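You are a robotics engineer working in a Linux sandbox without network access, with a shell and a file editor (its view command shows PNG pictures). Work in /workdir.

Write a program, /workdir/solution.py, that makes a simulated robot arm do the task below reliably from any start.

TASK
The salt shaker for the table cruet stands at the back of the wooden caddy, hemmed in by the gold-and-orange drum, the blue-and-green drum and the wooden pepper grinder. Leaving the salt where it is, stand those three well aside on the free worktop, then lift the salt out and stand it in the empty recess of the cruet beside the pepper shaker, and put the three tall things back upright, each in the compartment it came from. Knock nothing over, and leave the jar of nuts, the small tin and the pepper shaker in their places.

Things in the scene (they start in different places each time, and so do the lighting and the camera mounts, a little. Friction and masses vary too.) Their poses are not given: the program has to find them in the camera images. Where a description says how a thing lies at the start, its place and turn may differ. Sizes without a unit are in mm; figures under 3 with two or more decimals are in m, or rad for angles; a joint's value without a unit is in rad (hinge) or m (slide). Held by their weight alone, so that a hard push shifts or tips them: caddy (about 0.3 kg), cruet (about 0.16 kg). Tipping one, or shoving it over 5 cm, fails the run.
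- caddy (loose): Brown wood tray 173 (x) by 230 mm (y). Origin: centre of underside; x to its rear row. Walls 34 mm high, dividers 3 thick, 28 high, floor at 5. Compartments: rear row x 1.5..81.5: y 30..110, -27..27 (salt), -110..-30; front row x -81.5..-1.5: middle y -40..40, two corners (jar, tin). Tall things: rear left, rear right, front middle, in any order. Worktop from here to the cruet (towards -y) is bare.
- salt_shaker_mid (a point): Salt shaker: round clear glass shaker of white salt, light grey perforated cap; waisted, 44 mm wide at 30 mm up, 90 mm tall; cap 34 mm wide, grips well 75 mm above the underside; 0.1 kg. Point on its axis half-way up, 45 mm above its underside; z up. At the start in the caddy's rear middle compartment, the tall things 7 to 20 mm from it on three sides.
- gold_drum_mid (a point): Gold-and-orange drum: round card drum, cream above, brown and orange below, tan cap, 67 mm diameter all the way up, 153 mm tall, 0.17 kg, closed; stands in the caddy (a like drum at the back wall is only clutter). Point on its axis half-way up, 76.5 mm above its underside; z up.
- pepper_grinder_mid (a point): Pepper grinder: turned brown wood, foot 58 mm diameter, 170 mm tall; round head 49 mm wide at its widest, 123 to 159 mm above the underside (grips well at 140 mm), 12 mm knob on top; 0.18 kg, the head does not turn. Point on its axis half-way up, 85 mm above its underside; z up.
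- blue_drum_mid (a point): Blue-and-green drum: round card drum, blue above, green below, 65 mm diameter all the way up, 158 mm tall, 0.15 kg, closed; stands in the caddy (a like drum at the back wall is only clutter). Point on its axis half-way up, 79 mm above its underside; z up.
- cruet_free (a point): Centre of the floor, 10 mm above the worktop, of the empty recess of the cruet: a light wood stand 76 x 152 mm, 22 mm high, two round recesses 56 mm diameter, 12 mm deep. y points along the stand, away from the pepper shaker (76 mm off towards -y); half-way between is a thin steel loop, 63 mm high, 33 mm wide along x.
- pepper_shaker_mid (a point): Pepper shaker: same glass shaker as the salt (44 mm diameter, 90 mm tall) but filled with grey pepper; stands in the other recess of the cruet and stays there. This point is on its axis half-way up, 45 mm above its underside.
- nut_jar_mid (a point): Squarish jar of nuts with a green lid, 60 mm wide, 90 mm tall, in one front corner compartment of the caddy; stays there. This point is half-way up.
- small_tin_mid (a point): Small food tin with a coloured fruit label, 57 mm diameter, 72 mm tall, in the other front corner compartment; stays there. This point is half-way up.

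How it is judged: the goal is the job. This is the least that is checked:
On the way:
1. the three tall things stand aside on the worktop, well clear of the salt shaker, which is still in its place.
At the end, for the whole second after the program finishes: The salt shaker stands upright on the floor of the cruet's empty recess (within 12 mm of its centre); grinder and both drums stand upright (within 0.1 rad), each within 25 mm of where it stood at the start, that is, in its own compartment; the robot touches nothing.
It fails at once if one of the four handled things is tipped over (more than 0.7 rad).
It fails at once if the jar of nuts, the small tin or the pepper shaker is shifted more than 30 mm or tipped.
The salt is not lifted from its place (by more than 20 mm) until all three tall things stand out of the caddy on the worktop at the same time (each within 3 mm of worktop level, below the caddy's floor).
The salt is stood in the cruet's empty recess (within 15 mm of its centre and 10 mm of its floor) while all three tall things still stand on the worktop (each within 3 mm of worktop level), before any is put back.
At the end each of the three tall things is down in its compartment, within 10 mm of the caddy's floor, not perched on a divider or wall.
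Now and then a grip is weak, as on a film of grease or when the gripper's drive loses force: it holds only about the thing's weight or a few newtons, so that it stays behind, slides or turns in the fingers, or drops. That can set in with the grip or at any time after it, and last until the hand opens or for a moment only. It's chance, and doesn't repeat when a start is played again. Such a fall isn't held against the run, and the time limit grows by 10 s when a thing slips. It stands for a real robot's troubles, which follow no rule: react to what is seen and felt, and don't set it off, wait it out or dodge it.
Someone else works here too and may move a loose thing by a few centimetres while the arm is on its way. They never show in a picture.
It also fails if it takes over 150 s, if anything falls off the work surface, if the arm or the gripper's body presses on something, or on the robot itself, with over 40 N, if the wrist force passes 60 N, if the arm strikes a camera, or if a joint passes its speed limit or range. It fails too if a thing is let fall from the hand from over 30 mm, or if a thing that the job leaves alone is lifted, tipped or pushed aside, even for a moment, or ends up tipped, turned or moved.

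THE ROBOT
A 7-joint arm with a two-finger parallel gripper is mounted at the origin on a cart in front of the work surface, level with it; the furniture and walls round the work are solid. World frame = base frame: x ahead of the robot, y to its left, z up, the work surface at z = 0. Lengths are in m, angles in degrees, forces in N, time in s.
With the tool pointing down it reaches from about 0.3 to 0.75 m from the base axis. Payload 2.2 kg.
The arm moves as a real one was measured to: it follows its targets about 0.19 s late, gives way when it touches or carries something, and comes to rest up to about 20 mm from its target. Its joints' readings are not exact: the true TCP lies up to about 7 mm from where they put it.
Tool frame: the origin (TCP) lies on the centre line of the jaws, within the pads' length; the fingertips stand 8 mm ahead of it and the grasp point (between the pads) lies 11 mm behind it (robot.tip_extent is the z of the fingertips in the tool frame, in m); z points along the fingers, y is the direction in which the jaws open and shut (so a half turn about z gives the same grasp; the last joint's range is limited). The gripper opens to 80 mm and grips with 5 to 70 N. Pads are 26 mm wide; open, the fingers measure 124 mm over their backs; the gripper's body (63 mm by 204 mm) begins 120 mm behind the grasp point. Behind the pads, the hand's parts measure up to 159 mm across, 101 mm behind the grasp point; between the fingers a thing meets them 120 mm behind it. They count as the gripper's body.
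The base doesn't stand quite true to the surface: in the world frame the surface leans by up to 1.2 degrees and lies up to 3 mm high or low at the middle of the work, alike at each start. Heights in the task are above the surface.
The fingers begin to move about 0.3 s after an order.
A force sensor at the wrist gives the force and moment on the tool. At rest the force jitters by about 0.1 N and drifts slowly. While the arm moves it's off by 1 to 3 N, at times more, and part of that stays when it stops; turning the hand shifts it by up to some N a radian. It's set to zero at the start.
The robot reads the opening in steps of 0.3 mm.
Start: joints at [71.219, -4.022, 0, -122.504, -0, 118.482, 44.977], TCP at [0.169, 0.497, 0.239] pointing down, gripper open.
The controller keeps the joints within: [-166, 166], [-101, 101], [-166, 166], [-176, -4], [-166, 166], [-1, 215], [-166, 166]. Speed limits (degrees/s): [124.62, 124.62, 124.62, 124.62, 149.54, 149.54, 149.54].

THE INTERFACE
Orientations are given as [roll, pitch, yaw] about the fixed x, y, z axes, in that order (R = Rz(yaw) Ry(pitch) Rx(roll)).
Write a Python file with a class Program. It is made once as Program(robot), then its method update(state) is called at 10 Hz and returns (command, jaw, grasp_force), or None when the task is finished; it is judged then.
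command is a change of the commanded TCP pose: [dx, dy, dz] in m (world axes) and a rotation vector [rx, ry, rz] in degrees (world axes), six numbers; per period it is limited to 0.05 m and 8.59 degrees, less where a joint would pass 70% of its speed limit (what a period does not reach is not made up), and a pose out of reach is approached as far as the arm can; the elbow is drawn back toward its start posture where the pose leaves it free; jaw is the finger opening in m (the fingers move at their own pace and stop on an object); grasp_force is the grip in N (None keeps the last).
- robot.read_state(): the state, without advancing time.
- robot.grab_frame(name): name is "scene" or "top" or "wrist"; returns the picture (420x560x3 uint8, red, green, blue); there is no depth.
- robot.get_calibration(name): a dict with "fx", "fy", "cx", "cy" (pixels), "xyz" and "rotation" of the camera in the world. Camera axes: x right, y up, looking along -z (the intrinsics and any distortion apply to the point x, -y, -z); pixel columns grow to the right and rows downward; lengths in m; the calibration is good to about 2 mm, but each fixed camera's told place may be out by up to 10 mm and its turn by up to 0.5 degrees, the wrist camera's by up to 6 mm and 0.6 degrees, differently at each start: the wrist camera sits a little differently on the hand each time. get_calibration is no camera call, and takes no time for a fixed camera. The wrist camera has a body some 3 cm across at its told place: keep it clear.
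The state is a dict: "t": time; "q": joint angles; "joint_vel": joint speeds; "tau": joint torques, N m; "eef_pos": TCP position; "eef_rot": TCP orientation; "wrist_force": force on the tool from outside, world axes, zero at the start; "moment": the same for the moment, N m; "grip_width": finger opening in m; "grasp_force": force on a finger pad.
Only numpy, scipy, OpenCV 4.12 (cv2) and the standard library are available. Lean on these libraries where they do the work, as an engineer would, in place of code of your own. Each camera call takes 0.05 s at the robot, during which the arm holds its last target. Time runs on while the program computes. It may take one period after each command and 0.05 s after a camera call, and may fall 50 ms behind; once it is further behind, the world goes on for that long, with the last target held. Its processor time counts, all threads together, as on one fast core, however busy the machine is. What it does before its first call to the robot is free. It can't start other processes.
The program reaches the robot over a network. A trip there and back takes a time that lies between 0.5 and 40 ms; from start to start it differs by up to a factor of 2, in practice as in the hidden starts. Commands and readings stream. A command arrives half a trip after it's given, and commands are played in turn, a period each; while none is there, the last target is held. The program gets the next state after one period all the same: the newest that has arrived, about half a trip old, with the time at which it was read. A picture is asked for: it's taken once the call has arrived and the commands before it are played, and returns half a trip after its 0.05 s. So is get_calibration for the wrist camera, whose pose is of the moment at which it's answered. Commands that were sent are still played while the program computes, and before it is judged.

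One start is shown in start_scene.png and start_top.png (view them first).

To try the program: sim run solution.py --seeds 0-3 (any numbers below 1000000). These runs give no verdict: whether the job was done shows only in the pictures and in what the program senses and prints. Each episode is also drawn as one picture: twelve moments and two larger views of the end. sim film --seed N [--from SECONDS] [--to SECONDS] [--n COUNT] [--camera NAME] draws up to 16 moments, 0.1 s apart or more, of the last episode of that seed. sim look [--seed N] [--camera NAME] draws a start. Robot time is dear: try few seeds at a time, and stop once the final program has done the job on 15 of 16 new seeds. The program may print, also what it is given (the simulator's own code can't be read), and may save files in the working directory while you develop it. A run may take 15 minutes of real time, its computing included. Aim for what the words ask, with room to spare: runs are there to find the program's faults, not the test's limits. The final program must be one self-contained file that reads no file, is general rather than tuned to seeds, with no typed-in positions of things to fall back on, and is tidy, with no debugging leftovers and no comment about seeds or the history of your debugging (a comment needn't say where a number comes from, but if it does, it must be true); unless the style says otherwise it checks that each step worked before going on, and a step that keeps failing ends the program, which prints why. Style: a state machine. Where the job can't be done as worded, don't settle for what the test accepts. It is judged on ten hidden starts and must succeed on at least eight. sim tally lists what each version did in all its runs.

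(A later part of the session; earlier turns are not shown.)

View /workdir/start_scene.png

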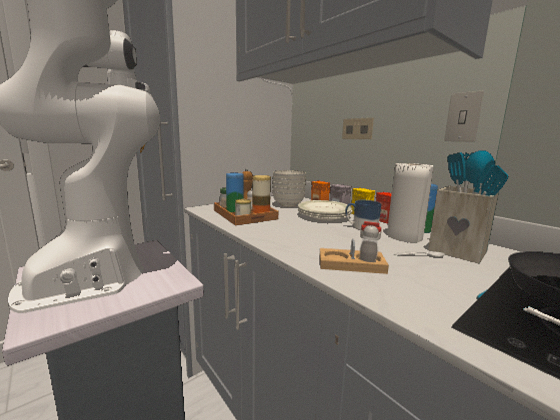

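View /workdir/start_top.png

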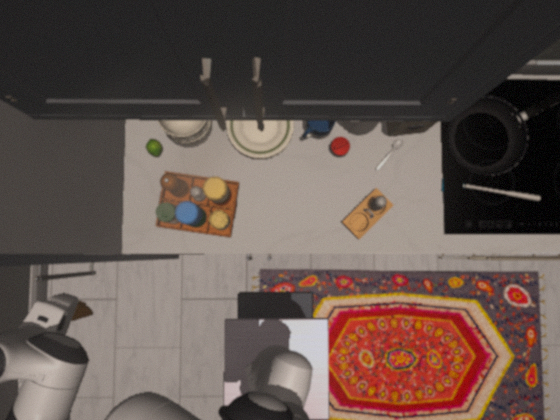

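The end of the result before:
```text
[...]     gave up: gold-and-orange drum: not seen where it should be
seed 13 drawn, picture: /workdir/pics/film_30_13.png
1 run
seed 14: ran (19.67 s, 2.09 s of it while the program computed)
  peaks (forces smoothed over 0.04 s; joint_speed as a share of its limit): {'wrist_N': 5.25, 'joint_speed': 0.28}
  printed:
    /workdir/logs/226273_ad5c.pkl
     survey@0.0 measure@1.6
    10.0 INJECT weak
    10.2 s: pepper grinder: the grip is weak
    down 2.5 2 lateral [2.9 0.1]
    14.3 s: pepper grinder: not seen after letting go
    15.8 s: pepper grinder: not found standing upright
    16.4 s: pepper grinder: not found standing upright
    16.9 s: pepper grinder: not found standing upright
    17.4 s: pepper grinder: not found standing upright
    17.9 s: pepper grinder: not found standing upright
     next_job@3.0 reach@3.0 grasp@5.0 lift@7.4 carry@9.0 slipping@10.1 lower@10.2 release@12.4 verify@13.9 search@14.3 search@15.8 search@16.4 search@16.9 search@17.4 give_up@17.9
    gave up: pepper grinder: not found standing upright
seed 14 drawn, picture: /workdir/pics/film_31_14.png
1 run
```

```bash
cd /workdir && cat part1.py
```

```bash
cd /workdir && cat part2.py
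```

```bash
cd /workdir && cat tail.py inj.py lg.py t3.py t4.py t8.py ed.py
```

```text
"""Clear three tall things out of the caddy, move the salt to the cruet, put the three back.

A state machine (Program) runs seven pick-and-place jobs. The top camera gives the rough layout;
the wrist camera, calibrated on the fingers, measures each thing and each destination just before
it is used, and watches the thing while it is held. Lengths are in m, angles in rad.
"""
from dataclasses import dataclass
from itertools import combinations, permutations

import cv2
import numpy as np
from scipy.optimize import least_squares
from scipy.spatial.transform import Rotation

cv2.setNumThreads(1)

UP = np.array([0.0, 0.0, 1.0])
FIXED = 1e-5                    # spread of a parameter that a fit is not to change

# Furniture.
WORKTOP_X = (0.335, 0.66)       # strip of the worktop in front of the clutter along the back wall
WORKTOP_Y = (-0.48, 0.48)       # from the hob to the side wall
ASIDE_X = (0.41, 0.53)          # clear of the front edge and of the wall cabinet's handles

# Hand.
OPEN = 0.08
TIP = 0.008
PAD_HALF_WIDTH = 0.013
GRIP_FORCE = 40.0
LEAN = np.radians(10)           # tips the wrist back, away from the wall cabinet
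HOVER = 0.035                   # of the TCP over the top of a thing
SURVEY_Z = 0.28                 # TCP height for a wide look

# Arm: modified Denavit-Hartenberg rows (a, alpha, d) up to the TCP, and its measured behaviour.
LINKS = [(0, 0, 0.333), (0, -90, 0), (0, 90, 0.316), (0.0825, 90, 0), (-0.0825, -90, 0.384),
         (0, 90, 0), (0.088, 90, 0.3043)]
LAG = 0.23                      # s by which the reading trails the reference
GAIN = 0.6                      # of the position feedback, per period
JOINT_STICTION = np.radians([0.1, 0.45, 0.1, 0.4, 0.65, 1.0, 0.7])
ELBOW_RETURN = 0.07             # share of the third joint's angle drawn back per period
PERIOD = 0.1

# Caddy and cruet, in their own frames.
CADDY_FLOOR = 0.005
COMPARTMENTS = {"rear right": (0.0415, -0.07), "front middle": (-0.0415, 0.0),
                "rear left": (0.0415, 0.07)}
COMPARTMENT_HALF = 0.04
SALT_COMPARTMENT = (0.0415, 0.0)
FRONT_CORNERS = ((-0.0415, 0.076), (-0.0415, -0.076))
LOW_THINGS_HEIGHT = 0.1         # jar, tin and shakers all end below this
RECESS = (0.0, 0.038)
PEPPER = (0.0, -0.038)
RECESS_FLOOR = 0.01
GRINDER_HEAD_HEIGHT = 0.141
TALL_RADIUS = 0.0335            # of the widest tall thing
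WELL_ASIDE = 0.14               # distance from the salt beyond which a spot's room is counted


def turn(xy, angle):
    """Rotate plane vectors (last axis x, y) by an angle."""
    xy = np.asarray(xy, float)
    c, s = np.cos(angle), np.sin(angle)
    return np.stack([c * xy[..., 0] - s * xy[..., 1], s * xy[..., 0] + c * xy[..., 1]], -1)


def circle(count):
    angle = np.linspace(0, 2 * np.pi, count, endpoint=False)
    return np.c_[np.cos(angle), np.sin(angle), np.zeros(count)]


def grid(centre, spans, steps):
    """All parameter vectors of a regular grid round a centre."""
    axes = [c + step * np.arange(-round(span / step), round(span / step) + 1)
            for c, span, step in zip(centre, spans, steps)]
    return np.stack(np.meshgrid(*axes, indexing="ij"), -1).reshape(-1, len(axes))


def matrix(rpy_degrees):
    return Rotation.from_euler("xyz", rpy_degrees, degrees=True).as_matrix()


@dataclass(eq=False)
class Thing:
    """An upright round thing, recognised by a mark on its top."""
    name: str
    radius: float
    height: float
    grip_height: float          # TCP above the underside
    grip_width: float
    colour: str                 # colour map in which the mark stands out
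    mark_radius: float
    mark_height: float
    opening: float = OPEN
    pos: np.ndarray = None      # centre of the underside
    home: np.ndarray = None     # where it is put back, in the caddy's frame
    tray: "Tray" = None         # what it stands in, if anything


@dataclass(eq=False)
class Tray:
    """A wooden box: the caddy or the cruet."""
    name: str
    half: tuple
    height: float
    pose: np.ndarray = None     # x, y, z of the underside's centre, and yaw

    def point(self, xy, z=0.0):
        return np.r_[self.pose[:2] + turn(xy, self.pose[3]), self.pose[2] + z]

    def local(self, points):
        return turn(np.asarray(points)[..., :2] - self.pose[:2], -self.pose[3])

    def distance(self, points):
        return np.linalg.norm(np.maximum(np.abs(self.local(points)) - self.half, 0), axis=-1)


@dataclass
class Place:
    """Where to stand a thing: a point that moves with a tray, or a point of the worktop."""
    tray: Tray
    point: np.ndarray

    @classmethod
    def at(cls, tray, pos):
        return cls(tray, np.r_[tray.local(pos), pos[2] - tray.pose[2]] if tray else pos.copy())

    @property
    def pos(self):
        return self.tray.point(self.point[:2], self.point[2]) if self.tray else self.point


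# ---------------------------------------------------------------------------------------------
# Vision

def fill_grooves(image):
    return cv2.morphologyEx(image, cv2.MORPH_CLOSE, np.ones((5, 5)))


class View:
    """A white-balanced picture with its camera pose (axes: x right, y down, z ahead)."""

    def __init__(self, image, lens, pos, rot):
        self.focal = np.array([lens["fx"], lens["fy"]])
        self.centre = np.array([lens["cx"], lens["cy"]])
        self.pos, self.rot = pos, rot
        rgb = image.astype(np.float32) + 5
        few = rgb[::8, ::8].reshape(-1, 3)
        few = few[few.max(1) < 1.45 * few.min(1)]
        white = np.median(few[few[:, 1] >= np.median(few[:, 1])], 0)
        self.rgb = [channel * (white.mean() / w) for channel, w in zip(cv2.split(rgb), white)]
        self.hidden = np.zeros(image.shape[:2], np.uint8)
        self.maps = {}

    def colour(self, name):
        """A map that is high on the named surface and changes little in shadow."""
        if name not in self.maps:
            r, g, b = self.rgb
            if name == "wood":
                value = np.clip((np.log(r / b) - 0.18) / 0.25, 0, 1)
            elif name == "grey":
                value = np.clip((0.75 - np.abs(np.log(r / b))) / 0.5, 0, 1)
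            elif name == "finger":
                value = np.clip((g - b) / 35, 0, 1.2)
            elif name == "blue":
                value = fill_grooves(1.5 * np.log(np.maximum(b - np.maximum(r, 0.6 * g), 10)))
            elif name == "tan":
                off = np.maximum(np.log(r / g) - 0.05, 0) / 0.22 + np.abs(np.log(g / b) - 0.43) / 0.2
                value = fill_grooves(-np.minimum(off, 2.1))
            else:               # holes: small dark spots on a grey ground
                kernel = np.ones((9, 9), np.uint8)
                ground = [cv2.morphologyEx(c, cv2.MORPH_CLOSE, kernel) for c in (r, g, b)]
                grey = cv2.max(ground[0], ground[2]) < 1.25 * cv2.min(ground[0], ground[2])
                value = cv2.erode(grey.astype(np.uint8), np.ones((3, 3))) & (g < 0.42 * ground[1])
            self.maps[name] = value.astype(np.float32)
        return self.maps[name]

    def project(self, points):
        local = (points - self.pos) @ self.rot
        return local[..., :2] / np.maximum(local[..., 2:], 1e-3) * self.focal + self.centre

    def on_plane(self, pixels, z):
        rays = np.c_[(pixels - self.centre) / self.focal, np.ones(len(pixels))] @ self.rot.T
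        return self.pos + rays * (z - self.pos[2]) / rays[:, 2:]

    def hide(self, points):
        """Leave the convex outline of these points out of all later measurements."""
        pixels = np.clip(self.project(points), -5000, 5000).astype(np.int32)
        cv2.fillConvexPoly(self.hidden, cv2.convexHull(pixels), 1)

    def hide_cylinder(self, foot, radius, height):
        ring = foot + radius * circle(16)
        self.hide(np.r_[ring, ring + height * UP])

    def sample(self, name, pixels):
        """Values of a colour map at a 2-d array of pixels; NaN where there is nothing to see."""
        image = np.where(self.hidden > 0, np.float32(np.nan), self.colour(name))
        return cv2.remap(image, pixels.astype(np.float32), None, cv2.INTER_LINEAR,
                         borderValue=np.nan)


def search(view, colour, outline, candidates, reach):
    """The candidate whose outline best has the colour inside and not outside, and its score.

    outline maps K parameter vectors to K x N points, with their outward normals and tangents.
    """
    points, normals, _ = outline(candidates)
    step = (view.sample(colour, view.project(points - reach * normals))
            - view.sample(colour, view.project(points + reach * normals)))
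    seen = np.isfinite(step).sum(1)
    score = np.nansum(np.clip(step, -1, 1), 1) / (0.7 * seen + 0.3 * step.shape[1])
    best = np.argmax(score)
    return candidates[best], score[best]


def refine(view, colour, outline, start, sigma, reaches):
    """Fit an outline to the colour's edges; sigma says how far each parameter may be off.

    Returns the parameters and the outward normals of the points that lie on an edge.
    """
    params, sigma = start, np.asarray(sigma)
    for reach in reaches:
        points, normals, tangents = outline(params[None])
        points, normals, tangents = (a.reshape(-1, 3) for a in (points, normals, tangents))
        offsets = np.linspace(-reach, reach, 25)
        pixels = view.project(points[:, None] + offsets[:, None] * normals[:, None])
        profile = view.sample(colour, pixels)
        fall = np.nan_to_num(profile[:, :-4] - profile[:, 4:]).clip(0)
        peak = np.argmax(fall * (1 - 0.4 * np.abs(offsets[2:-2]) / reach), 1)
        weight = fall ** 2 * (np.abs(np.arange(fall.shape[1]) - peak[:, None]) <= 3) + 1e-9
        edges = (weight[..., None] * pixels[:, 2:-2]).sum(1) / weight.sum(1, keepdims=True)
        found = (fall.max(1) > 0.12) & np.isfinite(profile).all(1)
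        across = turn(view.project(points + 1e-3 * tangents) - view.project(points), np.pi / 2)
        across /= np.linalg.norm(across, axis=1, keepdims=True)

        def misses(scaled):
            fitted = view.project(outline((start + scaled * sigma)[None])[0][0])
            return ((fitted - edges) * across).sum(1)

        def cost(scaled):       # stray edges count for little, the prior always in full
            miss = misses(scaled)[found]
            return np.r_[np.sign(miss) * 0.7 * np.sqrt(np.log1p((miss / 0.7) ** 2)), 0.5 * scaled]

        scaled = least_squares(cost, (params - start) / sigma, method="lm", xtol=1e-2,
                               ftol=1e-3, max_nfev=8 * (len(start) + 1)).x
        params = start + scaled * sigma
    return params, normals[found & (np.abs(misses(scaled)) < 1.5)]


def ring_outline(radius, count):
    unit = circle(count)
    return lambda centres: (centres[:, None] + radius * unit, unit, np.cross(unit, UP))


def tray_outline(tray, view, per_side):
    """The tray's silhouette: the foot of each side that faces the camera, the rim of the others."""
    out = np.repeat([[1.0, 0], [-1, 0], [0, 1], [0, -1]], per_side, 0)
    along = np.tile(np.linspace(-0.95, 0.95, per_side), 4)[:, None]
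    flat = (out + along * np.abs(out[:, ::-1])) * tray.half
    facing = ((tray.local(view.pos) - flat) * out).sum(1) > 0
    height = np.where(facing, 0.0, tray.height)

    def outline(poses):
        points = np.dstack([poses[:, None, :2] + turn(flat, poses[:, 3:]), poses[:, 2:3] + height])
        normals = np.dstack([turn(out, poses[:, 3:]), np.zeros(points.shape[:2])])
        return points, normals, normals[..., [1, 0, 2]] * [1, -1, 0]
    return outline


def find_tray(view, tray, span, yaw_span, measure_height=True):
    """The tray's pose within span of its known one, or None."""
    step = max(0.004, span / 8)
    yaw_step = step / tray.half[1]
    outline = tray_outline(tray, view, 14)
    pose = tray.pose
    for spans, scale in (((span, span, 0, yaw_span), 1.0), ((step, step, 0, yaw_step), 0.35)):
        candidates = grid(pose, spans, scale * np.array([step, step, 1, yaw_step]))
        pose, score = search(view, "wood", outline, candidates, scale * step + 0.001)
    outline = tray_outline(tray, view, 60)
    pose, normals = refine(view, "wood", outline, pose, (0.005, 0.005, FIXED, 0.05), (0.005, 0.003))
    sides = turn(normals[:, :2], -pose[3]).round()
    rear, left = (sides > 0).sum(0)
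    front, right = (sides < 0).sum(0)
    if score < 0.35 or min(front + rear, left + right) < 6 or len(sides) < 35:
        return None
    if measure_height and min(left, right) >= 12:
        pose, _ = refine(view, "wood", outline, pose, (0.005, 0.005, 0.002, 0.05), (0.003,))
    return pose


def find_holes(view, guess, span, radius, measure_height):
    """Centre of the ring of six holes in a shaker's cap, or None."""
    _, _, stats, pixels = cv2.connectedComponentsWithStats(view.colour("holes").astype(np.uint8))
    spots, size = view.on_plane(pixels[1:], guess[2]), stats[1:, cv2.CC_STAT_AREA]
    spots = spots[(np.linalg.norm(spots - guess, axis=1) < span + 0.012) & (size < 90)]
    best = None
    for centre in spots:
        offsets = (spots - centre)[:, :2] @ [1, 1j]
        near = np.flatnonzero(abs(abs(offsets) / radius - 0.95) < 0.3)
        for first in offsets[near]:
            corners = first * np.exp(1j * np.pi / 3 * np.arange(6))
            apart = abs(offsets[near, None] - corners)
            hit = apart.min(0) < 0.15 * radius
            merit = hit.sum() - apart.min(0)[hit].sum() / radius
            if hit.sum() >= 5 and (best is None or merit > best[0]):
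                best = merit, centre, first, corners[hit], offsets[near[apart.argmin(0)[hit]]]
    if best is None:
        return None
    _, centre, first, corners, offsets = best
    scale, shift = np.polyfit(np.r_[0, corners], np.r_[0, offsets], 1)
    ray = centre + [shift.real, shift.imag, 0] - view.pos
    return view.pos + ray * (radius / abs(scale * first) if measure_height else 1)


def find_thing(view, thing, guess, span, z_span=0.0):
    """Where the thing's underside is, within span (level) and z_span of the guess, or None."""
    rise = thing.mark_height * UP
    if thing.colour == "holes":
        mark = find_holes(view, guess + rise, span, thing.mark_radius, z_span > 0)
        return None if mark is None else mark - rise
    candidates = grid(guess + rise, (span, span, z_span), (0.002, 0.002, 0.004))
    mark, score = search(view, thing.colour, ring_outline(thing.mark_radius, 32), candidates, 0.002)
    mark, normals = refine(view, thing.colour, ring_outline(thing.mark_radius, 72), mark,
                           (0.003, 0.003, 0.004), (0.003, 0.002))
    if not z_span:                  # keep the direction, but trust the known height
        mark = view.on_plane(view.project(mark[None]), guess[2] + thing.mark_height)[0]
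    if score < 0.6 or len(normals) < 24:
        return None
    if thing.colour == "grey":      # a grey spot is the grinder's knob only on a wooden head
        head = mark - (thing.mark_height - GRINDER_HEAD_HEIGHT) * UP + 0.019 * circle(24)
        on_head = np.nan_to_num(view.sample("wood", view.project(head)[None])).mean()
        if score < 0.8 or len(normals) < 50 or on_head < 0.75:
            return None
    return mark - rise


def find_trays_roughly(view, trays):
    """Set each tray's pose from the wood-coloured patch of its size in the top picture."""
    strip = np.array([[x, y, 0.02] for x in WORKTOP_X for y in WORKTOP_Y])
    inside = np.zeros_like(view.hidden)
    cv2.fillConvexPoly(inside, cv2.convexHull(view.project(strip).astype(np.int32)), 1)
    r, _, b = view.rgb
    mask = cv2.morphologyEx(inside & (r > 1.45 * b), cv2.MORPH_CLOSE, np.ones((3, 3)))
    boxes = []
    for contour in cv2.findContours(mask, cv2.RETR_EXTERNAL, cv2.CHAIN_APPROX_SIMPLE)[0]:
        points = view.on_plane(contour[:, 0], 0.025)[:, :2]
        centre, size, degrees = cv2.minAreaRect(points.astype(np.float32))
        yaw = np.radians(degrees + 90 * (size[0] > size[1]))
        boxes.append((np.r_[centre, 0, (yaw + np.pi / 2) % np.pi - np.pi / 2], np.sort(size) / 2))
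    for tray in trays:
        error = [np.abs(half - tray.half).max() for _, half in boxes]
        if not error or min(error) > 0.03:
            return False
        tray.pose = boxes[np.argmin(error)][0]
        pose = find_tray(view, tray, 0.03, 0.25, measure_height=False)
        if pose is None:
            return False
        tray.pose = pose
    return True


def fit_mount(image, lens, pos, rot, opening):
    """Correct the wrist camera's pose in the tool frame from the fingers' edges, or None."""
    points, normals, tangents = [], [], []
    w = PAD_HALF_WIDTH
    for side in (-1, 1):
        y = side * opening / 2
        for first, last, normal in (
                ((0.8 * w, y, TIP), (-0.8 * w, y, TIP), (0, -side, 0)),
                ((-w, y, TIP - 0.004), (-w, y, TIP - 0.06), (0, -side, 0)),
                ((w, y + side * 0.003, TIP - 0.004), (w, y + side * 0.012, TIP - 0.024), (1, 0, 0))):
            points += list(np.linspace(first, last, 30))
            normals += [normal] * 30
            tangents += [np.subtract(last, first) / np.linalg.norm(np.subtract(last, first))] * 30
    points, normals, tangents = np.array(points), np.array(normals, float), np.array(tangents)

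    def outline(shifts):
        rotations = Rotation.from_rotvec(shifts[:, 3:]).as_matrix()
        return points @ rotations.transpose(0, 2, 1) + shifts[:, None, :3], normals, tangents

    view = View(image, lens, pos, rot)
    candidates = grid(np.zeros(6), (0.008, 0.008, 0.006, 0, 0, 0), [0.0015] * 6)
    shift, _ = search(view, "finger", outline, candidates, 0.0015)
    shift, normals_found = refine(view, "finger", outline, shift, [0.003] * 3 + [0.002] * 3,
                                  (0.003, 0.002, 0.0015))
    back = Rotation.from_rotvec(shift[3:]).as_matrix().T
    return (back @ (pos - shift[:3]), back @ rot) if len(normals_found) > 90 else None


def hide_fingers(view, tcp, tool, opening):
    w = PAD_HALF_WIDTH + 0.002
    for side in (-1, 1):
        shape = np.array([[x, side * (opening / 2 + y), z] for x in (-w, w) for y, z in (
            (-0.001, TIP), (0.004, TIP), (0.045, -0.06), (0.045, -0.11), (-0.001, -0.11))])
        view.hide(tcp + shape @ tool.T)


def make_things():
    return {"gold": Thing("gold-and-orange drum", 0.0335, 0.153, 0.109, 0.067, "tan", 0.0335, 0.152),
            "blue": Thing("blue-and-green drum", 0.0325, 0.158, 0.109, 0.065, "blue", 0.0325, 0.157),
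            "grinder": Thing("pepper grinder", 0.029, 0.170, 0.127, 0.049, "grey", 0.0062, 0.164),
            "salt": Thing("salt shaker", 0.022, 0.090, 0.066, 0.034, "holes", 0.0061, 0.089, 0.058)}
```

```text


# ---------------------------------------------------------------------------------------------
# Motion

class Interrupt(Exception):
    """Breaks off the present state; its argument is the state to go to."""


def tool_rotation(yaw, lean=LEAN):
    return Rotation.from_euler("xyz", [np.pi, -lean, yaw])


def pose_change(old, new):
    """The six-vector from one (position, rotation) to another."""
    return np.r_[new[0] - old[0], (new[1] * old[1].inv()).as_rotvec()]


def shifted(pose, change):
    return pose[0] + change[:3], Rotation.from_rotvec(change[3:]) * pose[1]


def jacobian(joint_degrees):
    pos, rot, origins, axes = np.zeros(3), np.eye(3), [], []
    for (a, alpha, d), angle in zip(LINKS, joint_degrees):
        pos = pos + a * rot[:, 0]
        rot = rot @ Rotation.from_euler("XZ", [alpha, angle], degrees=True).as_matrix()
        pos = pos + d * rot[:, 2]
        origins.append(pos)
        axes.append(rot[:, 2])
    return np.r_[np.cross(axes, pos - origins).T, np.transpose(axes)]


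class Arm:
    """Follows a reference (x, y, z, yaw, lean), making up for the joints' sag, stiction and lag."""

    def __init__(self, state):
        self.ref = np.r_[state["eef_pos"], np.radians(state["eef_rot"][2]), 0.0]
        self.sent = self.pose(self.ref)
        self.history = []
        self.biases = [np.zeros(6)] * 4
        self.direction = np.zeros(7)    # which way each joint was last driven, -1 to 1
        self.touching = False
        self.jaw = OPEN
        self.sense(state)

    @staticmethod
    def pose(ref):
        return ref[:3], tool_rotation(*ref[3:])

    def sense(self, state):
        self.time, self.joints = state["t"], state["q"]
        self.pos, self.rot = np.array(state["eef_pos"]), matrix(state["eef_rot"])
        self.force = np.array(state["wrist_force"])
        self.width, self.squeeze = state["grip_width"], state["grasp_force"]
        self.history = self.history[-12:] + [np.r_[self.time, self.ref]]

    def error(self, ref):
        return pose_change((self.pos, Rotation.from_matrix(self.rot)), self.pose(ref))

    def earlier(self, seconds):
        past = np.array(self.history)
        return np.array([np.interp(self.time - seconds, past[:, 0], v) for v in past[:, 1:].T])

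    def integrate(self):
        """Feed back the error that is left once the corrections under way have arrived."""
        bias = self.biases[-1]
        error = self.error(self.earlier(LAG)) - (bias - (self.biases[-3] + self.biases[-4]) / 2)
        # Along the motion, and during sweeps and turns, the error is mostly lag.
        travel = self.earlier(0) - self.earlier(2.2 * LAG)
        error[:3] -= travel[:3] * (travel[:3] @ error[:3]) / (travel[:3] @ travel[:3] + 0.008 ** 2)
        error /= 1 + np.sum((travel / [0.03, 0.03, np.inf, 0.1, 0.03]) ** 2)
        limit = np.repeat([0.025, 0.06], 3)
        self.biases = self.biases[1:] + [np.clip(bias + GAIN * error, -limit, limit)]

    def command(self):
        """This period's command. The corrections are held while the hand touches down."""
        jac = jacobian(self.joints)
        if not self.touching:
            self.integrate()
            inverse = np.linalg.pinv(jac)
            drive = inverse @ pose_change(self.pose(self.earlier(0)), self.pose(self.ref))
            drive -= ELBOW_RETURN * np.radians(self.joints[2]) * (np.eye(7) - inverse @ jac)[2]
            self.direction = np.clip(self.direction + drive / np.radians(0.2), -1, 1)
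        target = shifted(self.pose(self.ref), self.biases[-1] + jac @ (JOINT_STICTION * self.direction))
        change, self.sent = pose_change(self.sent, target), target
        return np.r_[change[:3], np.degrees(change[3:])]

    def move(self, pos, yaw=None, speed=0.3, check=None):
        """Go along a straight line, calling check every period."""
        start, end = self.ref, np.r_[pos, self.ref[3] if yaw is None else yaw, LEAN]
        distance, angle = np.linalg.norm(end[:3] - start[:3]), np.abs(end[3:] - start[3:]).max()
        seconds = max(1.5 * distance / speed, np.sqrt(distance / 0.18), 1.5 * angle / 1.2)
        force = self.force
        for u in np.linspace(0, 1, int(np.ceil(seconds / PERIOD)) + 1)[1:]:
            self.ref = start + (end - start) * u * u * (3 - 2 * u)
            yield
            if end[2] < start[2] + 0.01 and np.linalg.norm(self.force - force) > 9:
                raise Interrupt("blocked")
            if check:
                check()

    def rise(self, z, check=None):
        if z > self.ref[2] + 0.001:
            yield from self.move(np.r_[self.ref[:2], z], speed=0.2, check=check)

    def settle(self, tolerance=0.01, check=None):
        """Wait until the hand is nearly at rest, within the tolerance of its reference."""
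        for _ in range(12):
            before = self.pos
            yield
            if check:
                check()
            error = self.error(self.ref)
            if (np.linalg.norm(error[:3] * [1, 1, 0.5]) < tolerance
                    and np.linalg.norm(self.pos - before) < 0.002):
                return

    def halt(self):
        """Stop where the hand now is."""
        self.ref = np.r_[self.pos, self.earlier(LAG)[3:]]

    def set_jaw(self, opening):
        """Move the fingers and wait until they have arrived or stopped."""
        self.jaw = opening
        for period in range(20):
            before = self.width
            yield
            if abs(self.width - opening) < 0.003 or period >= 4 and abs(self.width - before) < 0.003:
                return


# ---------------------------------------------------------------------------------------------
# The task

def segment_distance(point, start, end):
    line = end[:2] - start[:2]
    share = np.clip((point[:2] - start[:2]) @ line / (line @ line + 1e-9), 0, 1)
    return np.linalg.norm(start[:2] + share * line - point[:2])


class Program:
    """Each state is a generator that yields once per period and returns the next state's name."""

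    MAX_TRIES = 6

    def __init__(self, robot):
        self.robot = robot
        self.arm = None
        self.things = make_things()
        self.salt = self.things["salt"]
        self.tall = [thing for thing in self.things.values() if thing is not self.salt]
        self.caddy = Tray("caddy", (0.0865, 0.115), 0.034)
        self.cruet = Tray("cruet", (0.038, 0.076), 0.022)
        self.jobs = []              # (thing, "aside" | "cruet" | "home"), the present one first
        self.thing = self.goal = None
        self.hold = None            # the held thing's underside in the tool frame
        self.hold_seen = None       # the same as the camera last measured it
        self.origin = self.place = None
        self.slipping = False
        self.periods = 0
        self.worktop_z = 0.0
        self.tries = 0
        self.reason = ""
        self.enter("survey")

    def enter(self, name):
        self.state = name
        if name not in ("done", "failed"):
            self.step = getattr(self, "state_" + name)()

    def update(self, state):
        if self.arm is None:
            self.arm = Arm(state)
        else:
            self.arm.sense(state)
        while self.state not in ("done", "failed"):
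            try:
                next(self.step)
                return self.arm.command(), self.arm.jaw, GRIP_FORCE
            except StopIteration as stop:
                self.enter(stop.value)
            except Interrupt as interrupt:
                self.enter(interrupt.args[0])
        print("finished" if self.state == "done" else "gave up: " + self.reason)
        return None

    def retry(self, reason, state):
        """Go to the state for another try, unless this job has failed too often."""
        self.tries += 1
        self.reason = f"{self.thing.name}: {reason}" if self.thing else reason
        print(f"{self.arm.time:.1f} s: {self.reason}")
        return state if self.tries <= self.MAX_TRIES else "give_up"

    def let_go(self):
        self.hold = None
        yield from self.arm.set_jaw(self.thing.opening)
        self.arm.touching = False

    # Looking

    def top_view(self):
        lens = self.robot.get_calibration("top")
        return View(self.robot.grab_frame("top"), lens, np.array(lens["xyz"]),
                    matrix(lens["rotation"]) * [1, -1, -1])

    def wrist_view(self):
        image = self.robot.grab_frame("wrist")
        state = self.robot.read_state()
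        tcp, tool = np.array(state["eef_pos"]), matrix(state["eef_rot"])
        view = View(image, self.lens, tcp + tool @ self.mount[0], tool @ self.mount[1])
        view.tcp, view.tool = tcp, tool
        return view

    def see_thing(self, view, thing, span=0.06):
        for reach in (0.012, span):
            pos = find_thing(view, thing, thing.pos, reach)
            if pos is not None and not self.is_pepper(pos):
                thing.pos = pos
                return True
        return False

    def is_pepper(self, pos):
        """The pepper shaker's cap looks just like the salt's."""
        return np.linalg.norm(self.cruet.local(pos) - PEPPER) < 0.025

    def find_tray(self, view, tray):
        """The tray's pose, from the parts of its outline that nothing stands in front of."""
        view.hidden[:] = 0
        hide_fingers(view, view.tcp, view.tool, self.arm.width)
        if self.hold is not None:
            view.hide_cylinder(view.tcp + view.tool @ self.hold, self.thing.radius + 0.001,
                               self.thing.height)
        behind_hand = view.hidden.copy()
        for thing in self.things.values() if self.hold is None else self.others():
            view.hide_cylinder(thing.pos, thing.radius + 0.002, thing.height)
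        for corner in FRONT_CORNERS:
            view.hide_cylinder(self.caddy.point(corner), 0.03, 0.09)
        view.hide_cylinder(self.cruet.point(PEPPER), 0.025, LOW_THINGS_HEIGHT)
        pose = find_tray(view, tray, 0.064, 0.3)
        if pose is None:            # if the tray was moved, so were the things in it
            view.hidden = behind_hand
            pose = find_tray(view, tray, 0.096, 0.4, measure_height=False)
        view.hidden[:] = 0
        return pose

    def see_tray(self, view, tray):
        """Update the tray's pose, and take along the things that stand in it."""
        for _ in range(2):
            pose = self.find_tray(view, tray)
            if pose is None:
                return False
            inside = [thing for thing in self.things.values() if thing.tray is tray]
            places = [(tray.local(thing.pos), thing.pos[2] - tray.pose[2]) for thing in inside]
            shift, tray.pose = np.linalg.norm(pose[:3] - tray.pose[:3]), pose
            for thing, place in zip(inside, places):
                thing.pos = tray.point(*place)
            if shift < 0.005:
                break
        return True

    def see_held(self, view):
        """The thing's apparent place in the tool frame, or None if it is not between the fingers."""
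        guess = view.tcp + view.tool @ self.hold - 0.008 * UP
        pos = find_thing(view, self.thing, guess, 0.008, 0.024)
        return None if pos is None else view.tool.T @ (pos - view.tcp)

    def see_surroundings(self, view):
        """Update whatever is in view round a spot on the worktop."""
        for thing in self.others():
            if thing.tray is None:
                self.see_thing(view, thing)
        self.see_tray(view, self.cruet)

    def check_grip(self, view):
        """Follow the thing if two pictures show it slid in the fingers, and go to set it down."""
        for second in (False, True):
            seen = self.see_held(self.wrist_view() if second else view)
            if seen is not None and abs(seen[2] - self.hold_seen[2]) < 0.005:
                return
        if seen is not None:
            rise = (view.tool @ (seen - self.hold_seen))[2]
            self.hold, self.hold_seen = self.hold + rise * view.tool[2], seen
        if not self.slipping:
            raise Interrupt("slipping")

    def watch(self):
        """Feel every period, and look every third, whether the thing is still held."""
        if self.arm.width < self.thing.grip_width - 0.016:
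            raise Interrupt("lost")
        if self.arm.squeeze < 0.25 * GRIP_FORCE and not self.slipping:
            raise Interrupt("slipping")
        self.periods += 1
        if self.periods % 3:
            return None
        view = self.wrist_view()
        self.check_grip(view)
        return view

    # Planning

    def others(self):
        return [thing for thing in self.things.values() if thing is not self.thing]

    def worktop_spots(self):
        """Points of the worktop between the cruet and the caddy."""
        return np.array([[x, y, self.worktop_z] for x in np.linspace(*ASIDE_X, 5)
                         for y in np.arange(self.cruet.pose[1], self.caddy.pose[1], 0.02)])

    def room(self, spots):
        """The gap that a tall thing would have all round it at each spot."""
        gaps = [tray.distance(spots) - TALL_RADIUS for tray in (self.caddy, self.cruet)]
        gaps += [np.linalg.norm((spots - thing.pos)[..., :2], axis=-1) - TALL_RADIUS - thing.radius
                 for thing in self.others()]
        return np.min(gaps, 0)

    def choose_spot(self):
        """The farthest of a roomy set of spots for the tall things that are still to go aside."""
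        spots = self.worktop_spots()
        room = np.minimum(self.room(spots), np.linalg.norm(spots - self.salt.pos, axis=1) - WELL_ASIDE)
        best = np.argsort(-room)[:45]
        spots, room = spots[best], room[best]
        apart = np.linalg.norm(spots[:, None] - spots, axis=2) - 2 * TALL_RADIUS
        count = sum(goal == "aside" for _, goal in self.jobs)
        sets = np.array(list(combinations(range(len(spots)), count)))
        pairs = [apart[sets[:, i], sets[:, j]] for i, j in combinations(range(count), 2)]
        least = np.min([*room[sets].T, *pairs], 0)
        chosen = spots[sets[np.argmax(np.minimum(least, 0.07) + 0.02 * spots[sets, 1].mean(1))]]
        return chosen[np.argmin(chosen[:, 1])]

    def goal_place(self):
        if self.goal == "home":
            return Place(self.caddy, np.r_[self.thing.home, CADDY_FLOOR])
        if self.goal == "cruet":
            return Place(self.cruet, np.r_[RECESS, RECESS_FLOOR])
        return Place(None, self.choose_spot())

    def jaw_yaw(self, pos):
        """The hand's yaw that keeps the open fingers clear of what stands near pos."""
        if self.cruet.distance(pos) < 0.02:
            # Slantwise across the stand, which also leaves most of it in the camera's view.
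            preferred = np.clip(self.cruet.pose[3] - np.radians(45), -1.1, 0.4)
        else:
            preferred = self.caddy.pose[3]
        yaws = preferred + np.radians([0, 15, -15, 30, -30, 45, -45, 60, 75, 90])
        reach = self.thing.opening / 2 + 0.008
        fingers = pos[:2] + turn([[0, reach], [0, -reach]], yaws[:, None])
        gaps = [np.linalg.norm(fingers - thing.pos[:2], axis=2).min(1) - thing.radius
                for thing in self.others() if thing.height > self.thing.grip_height]
        return yaws[np.argmax(np.minimum(np.min(gaps, 0), 0.025))]

    def carry_height(self, start, end):
        """Height of the underside that clears everything between two places."""
        tops = [max(self.caddy.pose[2], self.cruet.pose[2]) + LOW_THINGS_HEIGHT]
        for thing in self.others():
            gap = segment_distance(thing.pos, start, end) - thing.radius - self.thing.radius
            if gap < (0.015 if thing.tray else 0.025):
                tops.append(thing.pos[2] + thing.height)
        return max(tops) + 0.018

    def travel_z(self):
        """TCP height at which the empty hand clears everything."""
        return max(thing.pos[2] + thing.height for thing in self.things.values()) + HOVER

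    def tcp_for(self, underside, yaw):
        return underside - tool_rotation(yaw).apply(self.hold)

    def underside(self):
        return self.arm.pos + self.arm.rot @ self.hold

    # States

    def state_survey(self):
        """Find the layout from above and calibrate the wrist camera."""
        arm = self.arm
        yield
        image = self.robot.grab_frame("wrist")
        self.lens = self.robot.get_calibration("wrist")
        self.mount = fit_mount(image, self.lens, arm.rot.T @ (self.lens["xyz"] - arm.pos),
                               arm.rot.T @ matrix(self.lens["rotation"]) * [1, -1, -1], arm.width)
        if self.mount is None:
            return self.retry("the fingers are not seen", "survey")
        view = self.top_view()
        if not find_trays_roughly(view, (self.caddy, self.cruet)):
            return self.retry("the caddy or the cruet is not seen", "survey")
        wood = [np.nanmean(view.sample("wood", view.project(
            self.cruet.point(end, 0.04) + 0.01 * circle(12))[None])) for end in (RECESS, PEPPER)]
        if wood[0] < wood[1]:
            self.cruet.pose[3] -= np.copysign(np.pi, self.cruet.pose[3])

        def likeness(thing, place):
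            marks = grid(self.caddy.point(place, thing.mark_height), (0.015, 0.015, 0), [0.003] * 3)
            return search(view, thing.colour, ring_outline(thing.mark_radius, 32), marks, 0.008)[1]

        places = list(COMPARTMENTS.values())
        scores = {thing: [likeness(thing, place) * (thing.mark_radius > 0.02) for place in places]
                  for thing in self.tall}
        self.tall = max(permutations(self.tall),
                        key=lambda order: sum(scores[t][i] for i, t in enumerate(order)))
        for thing, place in zip((*self.tall, self.salt), (*places, SALT_COMPARTMENT)):
            thing.pos, thing.home = self.caddy.point(place, CADDY_FLOOR), np.array(place)
            thing.tray = self.caddy
        # Swing in towards the base first, to pass the tall cupboard beside the start pose.
        yield from arm.move([0.29, 0.32, SURVEY_Z], 0.4, speed=0.4)
        return "measure"

    def state_measure(self):
        """Measure the caddy and note where in it each tall thing stands."""
        yield from self.arm.move(self.caddy.point((-0.06, 0), SURVEY_Z), self.caddy.pose[3], speed=0.4)
        yield from self.arm.settle()
        view = self.wrist_view()
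        if not self.see_tray(view, self.caddy):
            return self.retry("the caddy is not seen", "measure")
        self.worktop_z = self.cruet.pose[2] = self.caddy.pose[2]
        for thing in self.things.values():
            if self.see_thing(view, thing, 0.025):
                # Back to where it stood, but no nearer to a divider than the hand can steer.
                play = max(COMPARTMENT_HALF - thing.radius - 0.007, 0)
                thing.home += np.clip(self.caddy.local(thing.pos) - thing.home, -play, play)
        self.jobs = ([(thing, "aside") for thing in self.tall] + [(self.salt, "cruet")]
                     + [(thing, "home") for thing in reversed(self.tall)])
        return "next_job"

    def state_next_job(self):
        if not self.jobs:
            yield from self.arm.rise(self.travel_z() + 0.03)
            return "done"
        self.thing, self.goal = self.jobs[0]
        self.tries = 0
        return "reach"

    def state_reach(self):
        """Bring the open hand over the thing, and correct by sight until it is centred."""
        arm, thing = self.arm, self.thing
        yield from arm.rise(self.travel_z())
        arm.jaw = thing.opening
        yield from arm.move(np.r_[thing.pos[:2], self.travel_z()], self.jaw_yaw(thing.pos), 0.4)
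        for _ in range(4):
            yield from arm.settle()
            view = self.wrist_view()
            if thing.tray:
                self.see_tray(view, thing.tray)
            if not self.see_thing(view, thing):
                return self.retry("not seen where it should be", "search")
            for other in self.others():
                if other.tray is None:
                    self.see_thing(view, other)
            target = thing.pos + (thing.height + HOVER) * UP
            far = np.linalg.norm(target[:2] - arm.ref[:2]) > 0.008
            if far or target[2] > arm.ref[2] - 0.03:
                target[2] = arm.ref[2]
            again = far or target[2] < arm.ref[2]
            yield from arm.move(target, self.jaw_yaw(thing.pos), speed=0.2)
            if not again:
                return "grasp"
        return self.retry("the hand does not get centred", "reach")

    def state_grasp(self):
        """Come down round the thing, close, and measure how it sits between the fingers."""
        arm, thing = self.arm, self.thing
        yield from arm.settle(0.003)
        yield from arm.move(thing.pos + thing.grip_height * UP, speed=0.13)
        yield from arm.settle(0.0025)
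        if not self.see_thing(self.wrist_view(), thing, 0.03) or np.linalg.norm(
                (thing.pos - arm.pos)[:2]) > 0.006:
            return self.retry("not centred between the fingers", "reach")
        arm.touching = True
        yield from arm.set_jaw(0.0)
        view = self.wrist_view()
        if abs(arm.width - thing.grip_width) < 0.007 and self.see_thing(view, thing, 0.014):
            self.hold = view.tool.T @ (thing.pos - view.tcp)
            self.hold_seen = self.see_held(view)
            if self.hold_seen is not None:
                return "lift"
        yield from self.let_go()
        return self.retry("not gripped properly", "reach")

    def state_lift(self):
        """Lift straight up, easing towards the middle of the compartment."""
        arm, thing = self.arm, self.thing
        above = thing.pos.copy()
        if thing.tray is self.caddy and thing is not self.salt:
            above += np.clip(self.caddy.point(thing.home) - above, -0.003, 0.003) * [1, 1, 0]
        self.origin, self.place = Place.at(thing.tray, above), self.goal_place()
        thing.tray, arm.touching, self.slipping = None, False, False
        yield from arm.move(self.tcp_for(above + 0.014 * UP, arm.ref[3]), None, 0.05, self.watch)
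        above[2] = self.carry_height(above, self.place.pos)
        yield from arm.move(self.tcp_for(above, arm.ref[3]), None, 0.18, self.watch)
        return "carry"

    def state_carry(self):
        """Carry the thing over its place, looking short of a tray and again on arrival."""
        arm, tray = self.arm, self.place.tray
        short = tray is not None and np.linalg.norm((self.place.pos - self.underside())[:2]) > 0.12
        sightings = 0
        for _ in range(7):
            here, there = self.underside(), self.place.pos
            if short:               # from here the held thing hides less of the tray
                there = there + [-0.035, 0.06 if tray is self.cruet else -0.06, 0]
            yaw = self.jaw_yaw(self.place.pos)
            target = self.tcp_for(np.r_[there[:2], self.carry_height(here, there)], yaw)
            if target[2] > arm.ref[2] + 0.004:
                yield from arm.rise(target[2], self.watch)
            yield from arm.move(np.r_[target[:2], arm.ref[2]], yaw, check=self.watch)
            if self.slipping and tray is None:
                return "lower"
            yield from arm.settle(check=self.watch)
            view = self.wrist_view()
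            if tray is None:
                self.see_surroundings(view)
                if self.room(self.place.pos) < 0.015:
                    self.place = self.goal_place()
            else:
                seen = self.see_tray(view, tray)
                sightings += seen and short
                if short or not (seen or sightings > 1):
                    short = not short
                    continue
            if np.linalg.norm((self.place.pos - self.underside())[:2]) < 0.012:
                return "lower"
        return self.retry("the hand does not get over its place", "carry")

    def state_lower(self):
        """Lower the thing until it is felt to stand."""
        arm, tray = self.arm, self.place.tray
        yield from arm.move(np.r_[self.tcp_for(self.place.pos, arm.ref[3])[:2], arm.ref[2]],
                            check=self.watch)
        if tray and np.linalg.norm(arm.error(arm.ref)[:2]) > 0.004:
            yield from arm.settle(0.004, self.watch)
        rest, pressed, speed = arm.force[2], 0, 0.0
        while pressed < 2:
            left = arm.ref[2] - self.tcp_for(self.place.pos, arm.ref[3])[2]
            if left < (-0.014 if tray else -0.024):
                break
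            speed = min(speed + 0.06, np.interp(left, (0.005, 0.03, 0.075), (0.03, 0.06, 0.16)))
            if not pressed:
                arm.ref = arm.ref - np.r_[speed * PERIOD * UP, 0, 0]
            yield
            pressed = pressed + 1 if arm.force[2] - rest > (3.0 if left < 0.04 else 6.0) else 0
            view = self.watch() if left > 0.005 else None
            pose = self.find_tray(view, tray) if view and tray and left > 0.03 else None
            if pose is not None and np.linalg.norm(pose[:2] - tray.pose[:2]) > 0.015:
                return self.retry(f"the {tray.name} has moved", "back_off")
        arm.ref = np.r_[arm.ref[:2], max(arm.ref[2], arm.pos[2] - 0.003), arm.ref[3:]]
        arm.touching = self.slipping = True
        view = self.wrist_view()
        self.check_grip(view)
        if tray:
            self.see_tray(view, tray)
        *aside, height = self.underside() - self.place.pos
        print(f"down {height*1e3:.1f} {pressed} lateral", ((self.underside() - self.place.pos)[:2]*1e3).round(1))
        on_recess_rim = tray is self.cruet and height > 0.007 and np.linalg.norm(aside) > 0.006
        if height > 0.016 or on_recess_rim:
            arm.touching = self.slipping = False
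            return self.retry("it met something above its floor", "back_off")
        return "release"

    def state_back_off(self):
        here = self.underside()
        yield from self.arm.rise(self.arm.pos[2] + self.carry_height(here, here) - here[2], self.watch)
        return "carry"

    def state_release(self):
        thing = self.thing
        thing.pos, thing.tray = self.underside(), self.place.tray
        if thing.tray is None:
            self.worktop_z = thing.pos[2]
            if self.cruet.distance(thing.pos) < 0.15:
                self.cruet.pose[2] = self.worktop_z
        yield from self.let_go()
        yield from self.arm.rise(self.travel_z())
        return "verify"

    def state_verify(self):
        """Check that the thing stands where the job wants it."""
        thing = self.thing
        yield from self.arm.settle()
        view = self.wrist_view()
        if thing.tray:
            self.see_tray(view, thing.tray)
        if not self.see_thing(view, thing):
            return self.retry("not seen after letting go", "search")
        if self.goal == "aside":
            placed = (self.room(thing.pos) > 0.005
                      and np.linalg.norm(thing.pos - self.salt.pos) > WELL_ASIDE + 0.02)
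        else:
            miss = np.linalg.norm((thing.pos - self.goal_place().pos)[:2])
            placed = miss < (0.013 if self.goal == "home" else 0.009)
        print("verify", ((thing.pos - self.place.pos)*1e3).round(1))
        if not placed:
            return self.retry("not yet in its place", "reach")
        self.jobs.pop(0)
        return "next_job"

    def state_slipping(self):
        """The thing slides in the fingers: stand it on the nearest safe place, to grip it anew."""
        arm = self.arm
        self.slipping, arm.touching = True, False
        here = arm.ref[:3] + arm.rot @ self.hold
        below = np.r_[np.clip(here[0], *ASIDE_X), here[1], self.worktop_z]
        spots = np.r_[self.worktop_spots(), [below]]
        places = [self.place, self.origin] + [Place(None, s) for s in spots[self.room(spots) > 0.02]]
        ways = np.array([np.linalg.norm((place.pos - here)[:2]) for place in places])
        best = np.argmin(ways - np.r_[0.05, 0.01, np.zeros(len(places) - 2)])
        self.place = places[best]
        if ways[best] > 0.012:
            return self.retry("the grip is weak", "carry")
        arm.ref = np.r_[arm.ref[:2], min(arm.ref[2], arm.pos[2]), arm.ref[3:]]
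        yield
        return self.retry("the grip is weak", "lower")

    def state_lost(self):
        self.arm.halt()
        self.thing.pos = np.r_[self.underside()[:2], self.worktop_z]
        yield from self.let_go()
        return self.retry("it slipped out of the fingers", "search")

    def state_blocked(self):
        self.arm.halt()
        yield from self.arm.rise(self.arm.ref[2] + 0.03)
        return self.retry("the hand ran into something", "reach" if self.hold is None else "carry")

    def state_search(self):
        """Look from higher up for the thing, which may have come to stand on something."""
        arm, thing = self.arm, self.thing
        yield from arm.rise(SURVEY_Z)
        yield from arm.move(np.r_[np.clip(thing.pos[0] - 0.02, *ASIDE_X), thing.pos[1], SURVEY_Z])
        yield from arm.settle(0.004)
        view = self.wrist_view()
        for tray in (self.caddy, self.cruet):
            self.see_tray(view, tray)
        for height in np.arange(0, LOW_THINGS_HEIGHT, 0.024):
            guess = np.r_[thing.pos[:2], self.worktop_z + height]
            pos = find_thing(view, thing, guess, 0.11, z_span=0.001)
            if pos is not None and not self.is_pepper(pos):
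                break
        else:
            return self.retry("not found standing upright", "search")
        thing.pos, thing.tray, floor = pos, None, self.worktop_z
        for tray, tray_floor in ((self.caddy, CADDY_FLOOR), (self.cruet, RECESS_FLOOR)):
            if tray.distance(pos) == 0:
                thing.tray, floor = tray, tray.pose[2] + tray_floor
        if pos[2] < floor + 0.015:
            thing.pos[2] = floor
        return "reach"

    def state_give_up(self):
        yield
        return "failed"
```

```text


import pickle, os, time
_P = Program
class Rec:
    def __init__(s, r, w): s.r, s.w = r, w
    def grab_frame(s, n):
        im = s.r.grab_frame(n); s.w(('pic', n, cv2.imencode('.jpg', im, [cv2.IMWRITE_JPEG_QUALITY, 97, cv2.IMWRITE_JPEG_SAMPLING_FACTOR, cv2.IMWRITE_JPEG_SAMPLING_FACTOR_444])[1].ravel(), s.r.read_state())); return im
    def read_state(s): return s.r.read_state()
    def get_calibration(s, n):
        c = s.r.get_calibration(n); s.w(('cal', n, c)); return c
class Program(_P):
    def __init__(s, robot):
        name = '/workdir/logs/%d_%s.pkl' % (time.time() % 1e6, os.urandom(2).hex()); print(name)
        s.f = open(name, 'wb'); s.line = ''
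        super().__init__(Rec(robot, s.w))
    def w(s, x): pickle.dump(x, s.f); s.f.flush()
    def enter(s, name):
        t = s.arm.time if s.arm else 0
        s.w(('state', name, t, s.thing and s.thing.name, s.goal))
        if name in ('next_job', 'done', 'failed'): print(s.line); s.line = ''
        s.line += ' %s@%.1f' % (name, t)
        super().enter(name)
    def wrist_view(s):
        v = super().wrist_view()
        s.w(('view', v.pos, v.rot, v.tcp, v.tool, s.hold, {k: t.pos for k, t in s.things.items()}, s.caddy.pose, s.cruet.pose)); return v
    def see_held(s, v):
        h = super().see_held(v); s.w(('held', h, s.hold if s.hold_seen is None else s.hold_seen)); return h
    def update(s, st):
        r = super().update(st); s.w(('tick', st, s.arm.ref.copy(), s.arm.biases[-1], s.arm.jaw)); return r

_Q = Program
class Program(_Q):
    done_ = None; open_ = 0
    def once(s, key, cond):
        if s.done_ is None: s.done_ = set()
        if cond and key not in s.done_:
            s.done_.add(key); print('%.1f INJECT' % s.arm.time, key); return True
    def shove(s, tray, d):
        ins = [(t, tray.local(t.pos)) for t in s.things.values() if t.tray is tray]
        tray.pose = tray.pose + d
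        for t, l in ins: t.pos[:2] = tray.point(l)[:2]
    def update(s, st):
        if s.arm and s.thing:
            j = 7 - len(s.jobs); held = s.hold is not None and s.place is not None
            h = s.underside()[2] if held else -1
            gap = np.linalg.norm((s.place.pos - s.underside())[:2]) if held else 9
            if PLAN == 0:
                if s.once('stay behind', j == 0 and s.state == 'lift'): s.open_ = 3
                if s.once('drop on worktop', j == 1 and s.state == 'carry' and gap < .05): s.open_ = 2
                if s.once('cruet', j == 3 and s.state == 'carry'): s.shove(s.cruet, [.035, .035, 0, .1])
                if s.once('thing', j == 4 and s.state == 'reach'): s.thing.pos = s.thing.pos + [.03, -.03, 0]
                if s.once('caddy', j == 6 and s.state == 'carry'): s.shove(s.caddy, [.02, .04, 0, -.1])
            else:
                if s.once('weak', j == 0 and s.state == 'carry' and gap < .15): st = dict(st, grasp_force=2.)
                if s.once('drop in caddy', j == 2 and s.state == 'lift' and h > .008): s.open_ = 2
                if s.once('salt drop', j == 3 and s.state == 'lower' and h < .06): s.open_ = 2
                if s.once('caddy late', j == 5 and s.state == 'lower'): s.shove(s.caddy, [-.02, .02, 0, 0])
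        r = super().update(st)
        if r and s.open_: s.open_ -= 1; r = r[0], .08, r[2]
        return r
import pickle,numpy as np,cv2,sys
from scipy.spatial.transform import Rotation as Ro
np.set_printoptions(precision=1,suppress=True,linewidth=220)
def load(n):
    import glob
    f=open(glob.glob('logs/*%s*'%n)[0],'rb');L=[]
    while 1:
        try:x=pickle.load(f)
        except Exception: return L
        if x[0]=='pic' and x[2].ndim==1: x=(x[0],x[1],cv2.imdecode(x[2],1),x[3])
        L.append(x)
def ticks(L,a,b):
    s='';t=0
    for x in L:
        if x[0]=='state': s=x[1]
        if x[0]=='held' and a<=t<=b: print('      held',None if x[1] is None else (x[1]-x[2])*1e3)
        if x[0]=='tick':
            st,ref,bias,jaw=x[1:];t=st['t']
            if a<=t<=b:
                e=(Ro.from_euler('xyz',st['eef_rot'],degrees=True)*Ro.from_euler('xyz',[np.pi,-ref[4],ref[3]]).inv()).as_rotvec(degrees=True)
                print('%.2f %-7s'%(t,s),ref[:3]*1e3,(st['eef_pos']-ref[:3])*1e3,e,'b',bias[:3]*1e3,'F',st['wrist_force'],'w %.1f %.0f'%(st['grip_width']*1e3,st['grasp_force']))
def sheet(L,a,b,every=1,cols=4,name='wrist',out='a.png',scale=.8):
    ims=[];s=''
    for x in L:
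        if x[0]=='state': s=x[1]
        if x[0]=='pic' and a<=x[3]['t']<=b and (name is None or x[1]==name):
            im=x[2][...,::-1].copy(); cv2.putText(im,'%.1f %s'%(x[3]['t'],s),(5,25),0,.8,(0,0,255),2); ims.append(cv2.resize(im,None,fx=scale,fy=scale,interpolation=cv2.INTER_AREA))
    ims=ims[::every]
    while len(ims)%cols: ims.append(ims[0]*0)
    cv2.imwrite(out,np.vstack([np.hstack(ims[i:i+cols]) for i in range(0,len(ims),cols)]))
if __name__=='__main__': ticks(load(sys.argv[1]),float(sys.argv[2]),float(sys.argv[3]))
from lg import *
from part1 import *
T=make_things()
def views(L):
    lens=[x[2] for x in L if x[0]=='cal' and x[1]=='wrist'][0]
    for x in L:
        if x[0]=='state': s,name=x[1],x[3]
        if x[0]=='pic': im,st=x[2],x[3]
        if x[0]=='view':
            v=View(im,lens,x[1],x[2]); v.tcp,v.tool=x[3],x[4]; v.im=im
            yield v,s,name,st,x
if __name__=='__main__':
 for n in('ca59','0af8'):
  k=0
  for v,s,name,st,x in views(load(n)):
    k+=1
    if s in('lift','carry','lower') and k%3: continue
    key=[k for k,t in T.items() if t.name==name]
    if not key: continue
    t=T[key[0]]; g=x[6][key[0]] if x[5] is None else v.tcp+v.tool@x[5]
    if 0:
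        h=(v.colour('holes')>0); _,_,stats,px=cv2.connectedComponentsWithStats(h.astype('uint8')); sp=v.on_plane(px[1:],g[2]+.089); m=np.linalg.norm(sp-g-[0,0,.089],axis=1)<.012
        c=find_holes(v,g+[0,0,.089],.01)
        print('%.1f'%st['t'],s,'w',round(st['grip_width']*1e3,1),None if c is None else ((c-g)*1e3,np.linalg.norm(sp[m]-c,axis=1)*1e3),stats[1:,4][m])
    else:
        p=find_thing(v,t,g-.008*UP,.008,.024)
        print('%.1f'%st['t'],s,key[0],'w',round(st['grip_width']*1e3,1),None if p is None else (p-g)*1e3)
from t3 import *
import part1
S,Rf=part1.search,part1.refine
def s2(*a):
    r=S(*a);print('  score %.2f'%r[1],end='');return r
def r2(*a):
    r=Rf(*a);print(' n',len(r[1]),end='');return r
part1.search,part1.refine=s2,r2
ims=[]
for a in sys.argv[1:]:
  n,tt=a.split(':')
  for v,s,name,st,x in views(load(n)):
    if abs(st['t']-float(tt))<.06:
        key=[k for k,t in T.items() if t.name==name][0];t=T[key];g=x[6][key] if x[5] is None else v.tcp+v.tool@x[5]
        print('%.1f'%st['t'],s,key,end='')
        for a in ((g,.014,0),(g-.008*UP,.008,.024)):
            p=find_thing(v,t,*a);print('',None if p is None else (p-g)*1e3,end='')
        print()
        f=v.colour(t.colour);ims.append(np.vstack([v.im[...,::-1],np.dstack([cv2.normalize(f,None,0,255,cv2.NORM_MINMAX).astype('uint8')]*3)]))
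cv2.imwrite('a.png',np.hstack(ims))
from t3 import *
import part1
from multiprocessing import Pool
def run(n):
  out=[];L=load(n);k=0
  # truth: positions as of the last trustworthy look
  for v,s,name,st,x in views(L):
    k+=1
    if n=='9d99' and st['t']>23 or n=='6b19' and st['t']>42: break
    for key,t in T.items():
        own=t.name==name
        held=own and x[5] is not None
        g=v.tcp+v.tool@x[5] if held else x[6][key]
        if own:
            p=find_thing(v,t,g-.008*UP,.008,.024) if held else find_thing(v,t,g,.02)
            if p is None: out.append((n,round(st['t'],1),s,key,'MISS'))
        if k%3==0 and not held and not(name==t.name):
          for d in ((0,0,0),(.09,0,0),(-.09,0,0),(0,.09,0),(0,-.09,0)):
            p=find_thing(v,t,g+d,.06)
            if p is not None and np.linalg.norm(p-g)>.028: out.append((n,round(st['t'],1),s,key,'FALSE',d,(p-g)*1e3))
  return out
if __name__=='__main__':
  for o in Pool(4).map(run,sys.argv[1:]):
    for l in o: print(*l)
class Ed:
    def __init__(s,f): s.f=f; s.s=open(f).read()
    def __call__(s,a,b):
        assert s.s.count(a)==1,(s.s.count(a),a)
        s.s=s.s.replace(a,b); open(s.f,'w').write(s.s)
    def between(s,a,b,c):
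        i=s.s.index(a); j=s.s.index(b,i); s.s=s.s[:i]+c+s.s[j:]; open(s.f,'w').write(s.s)
```

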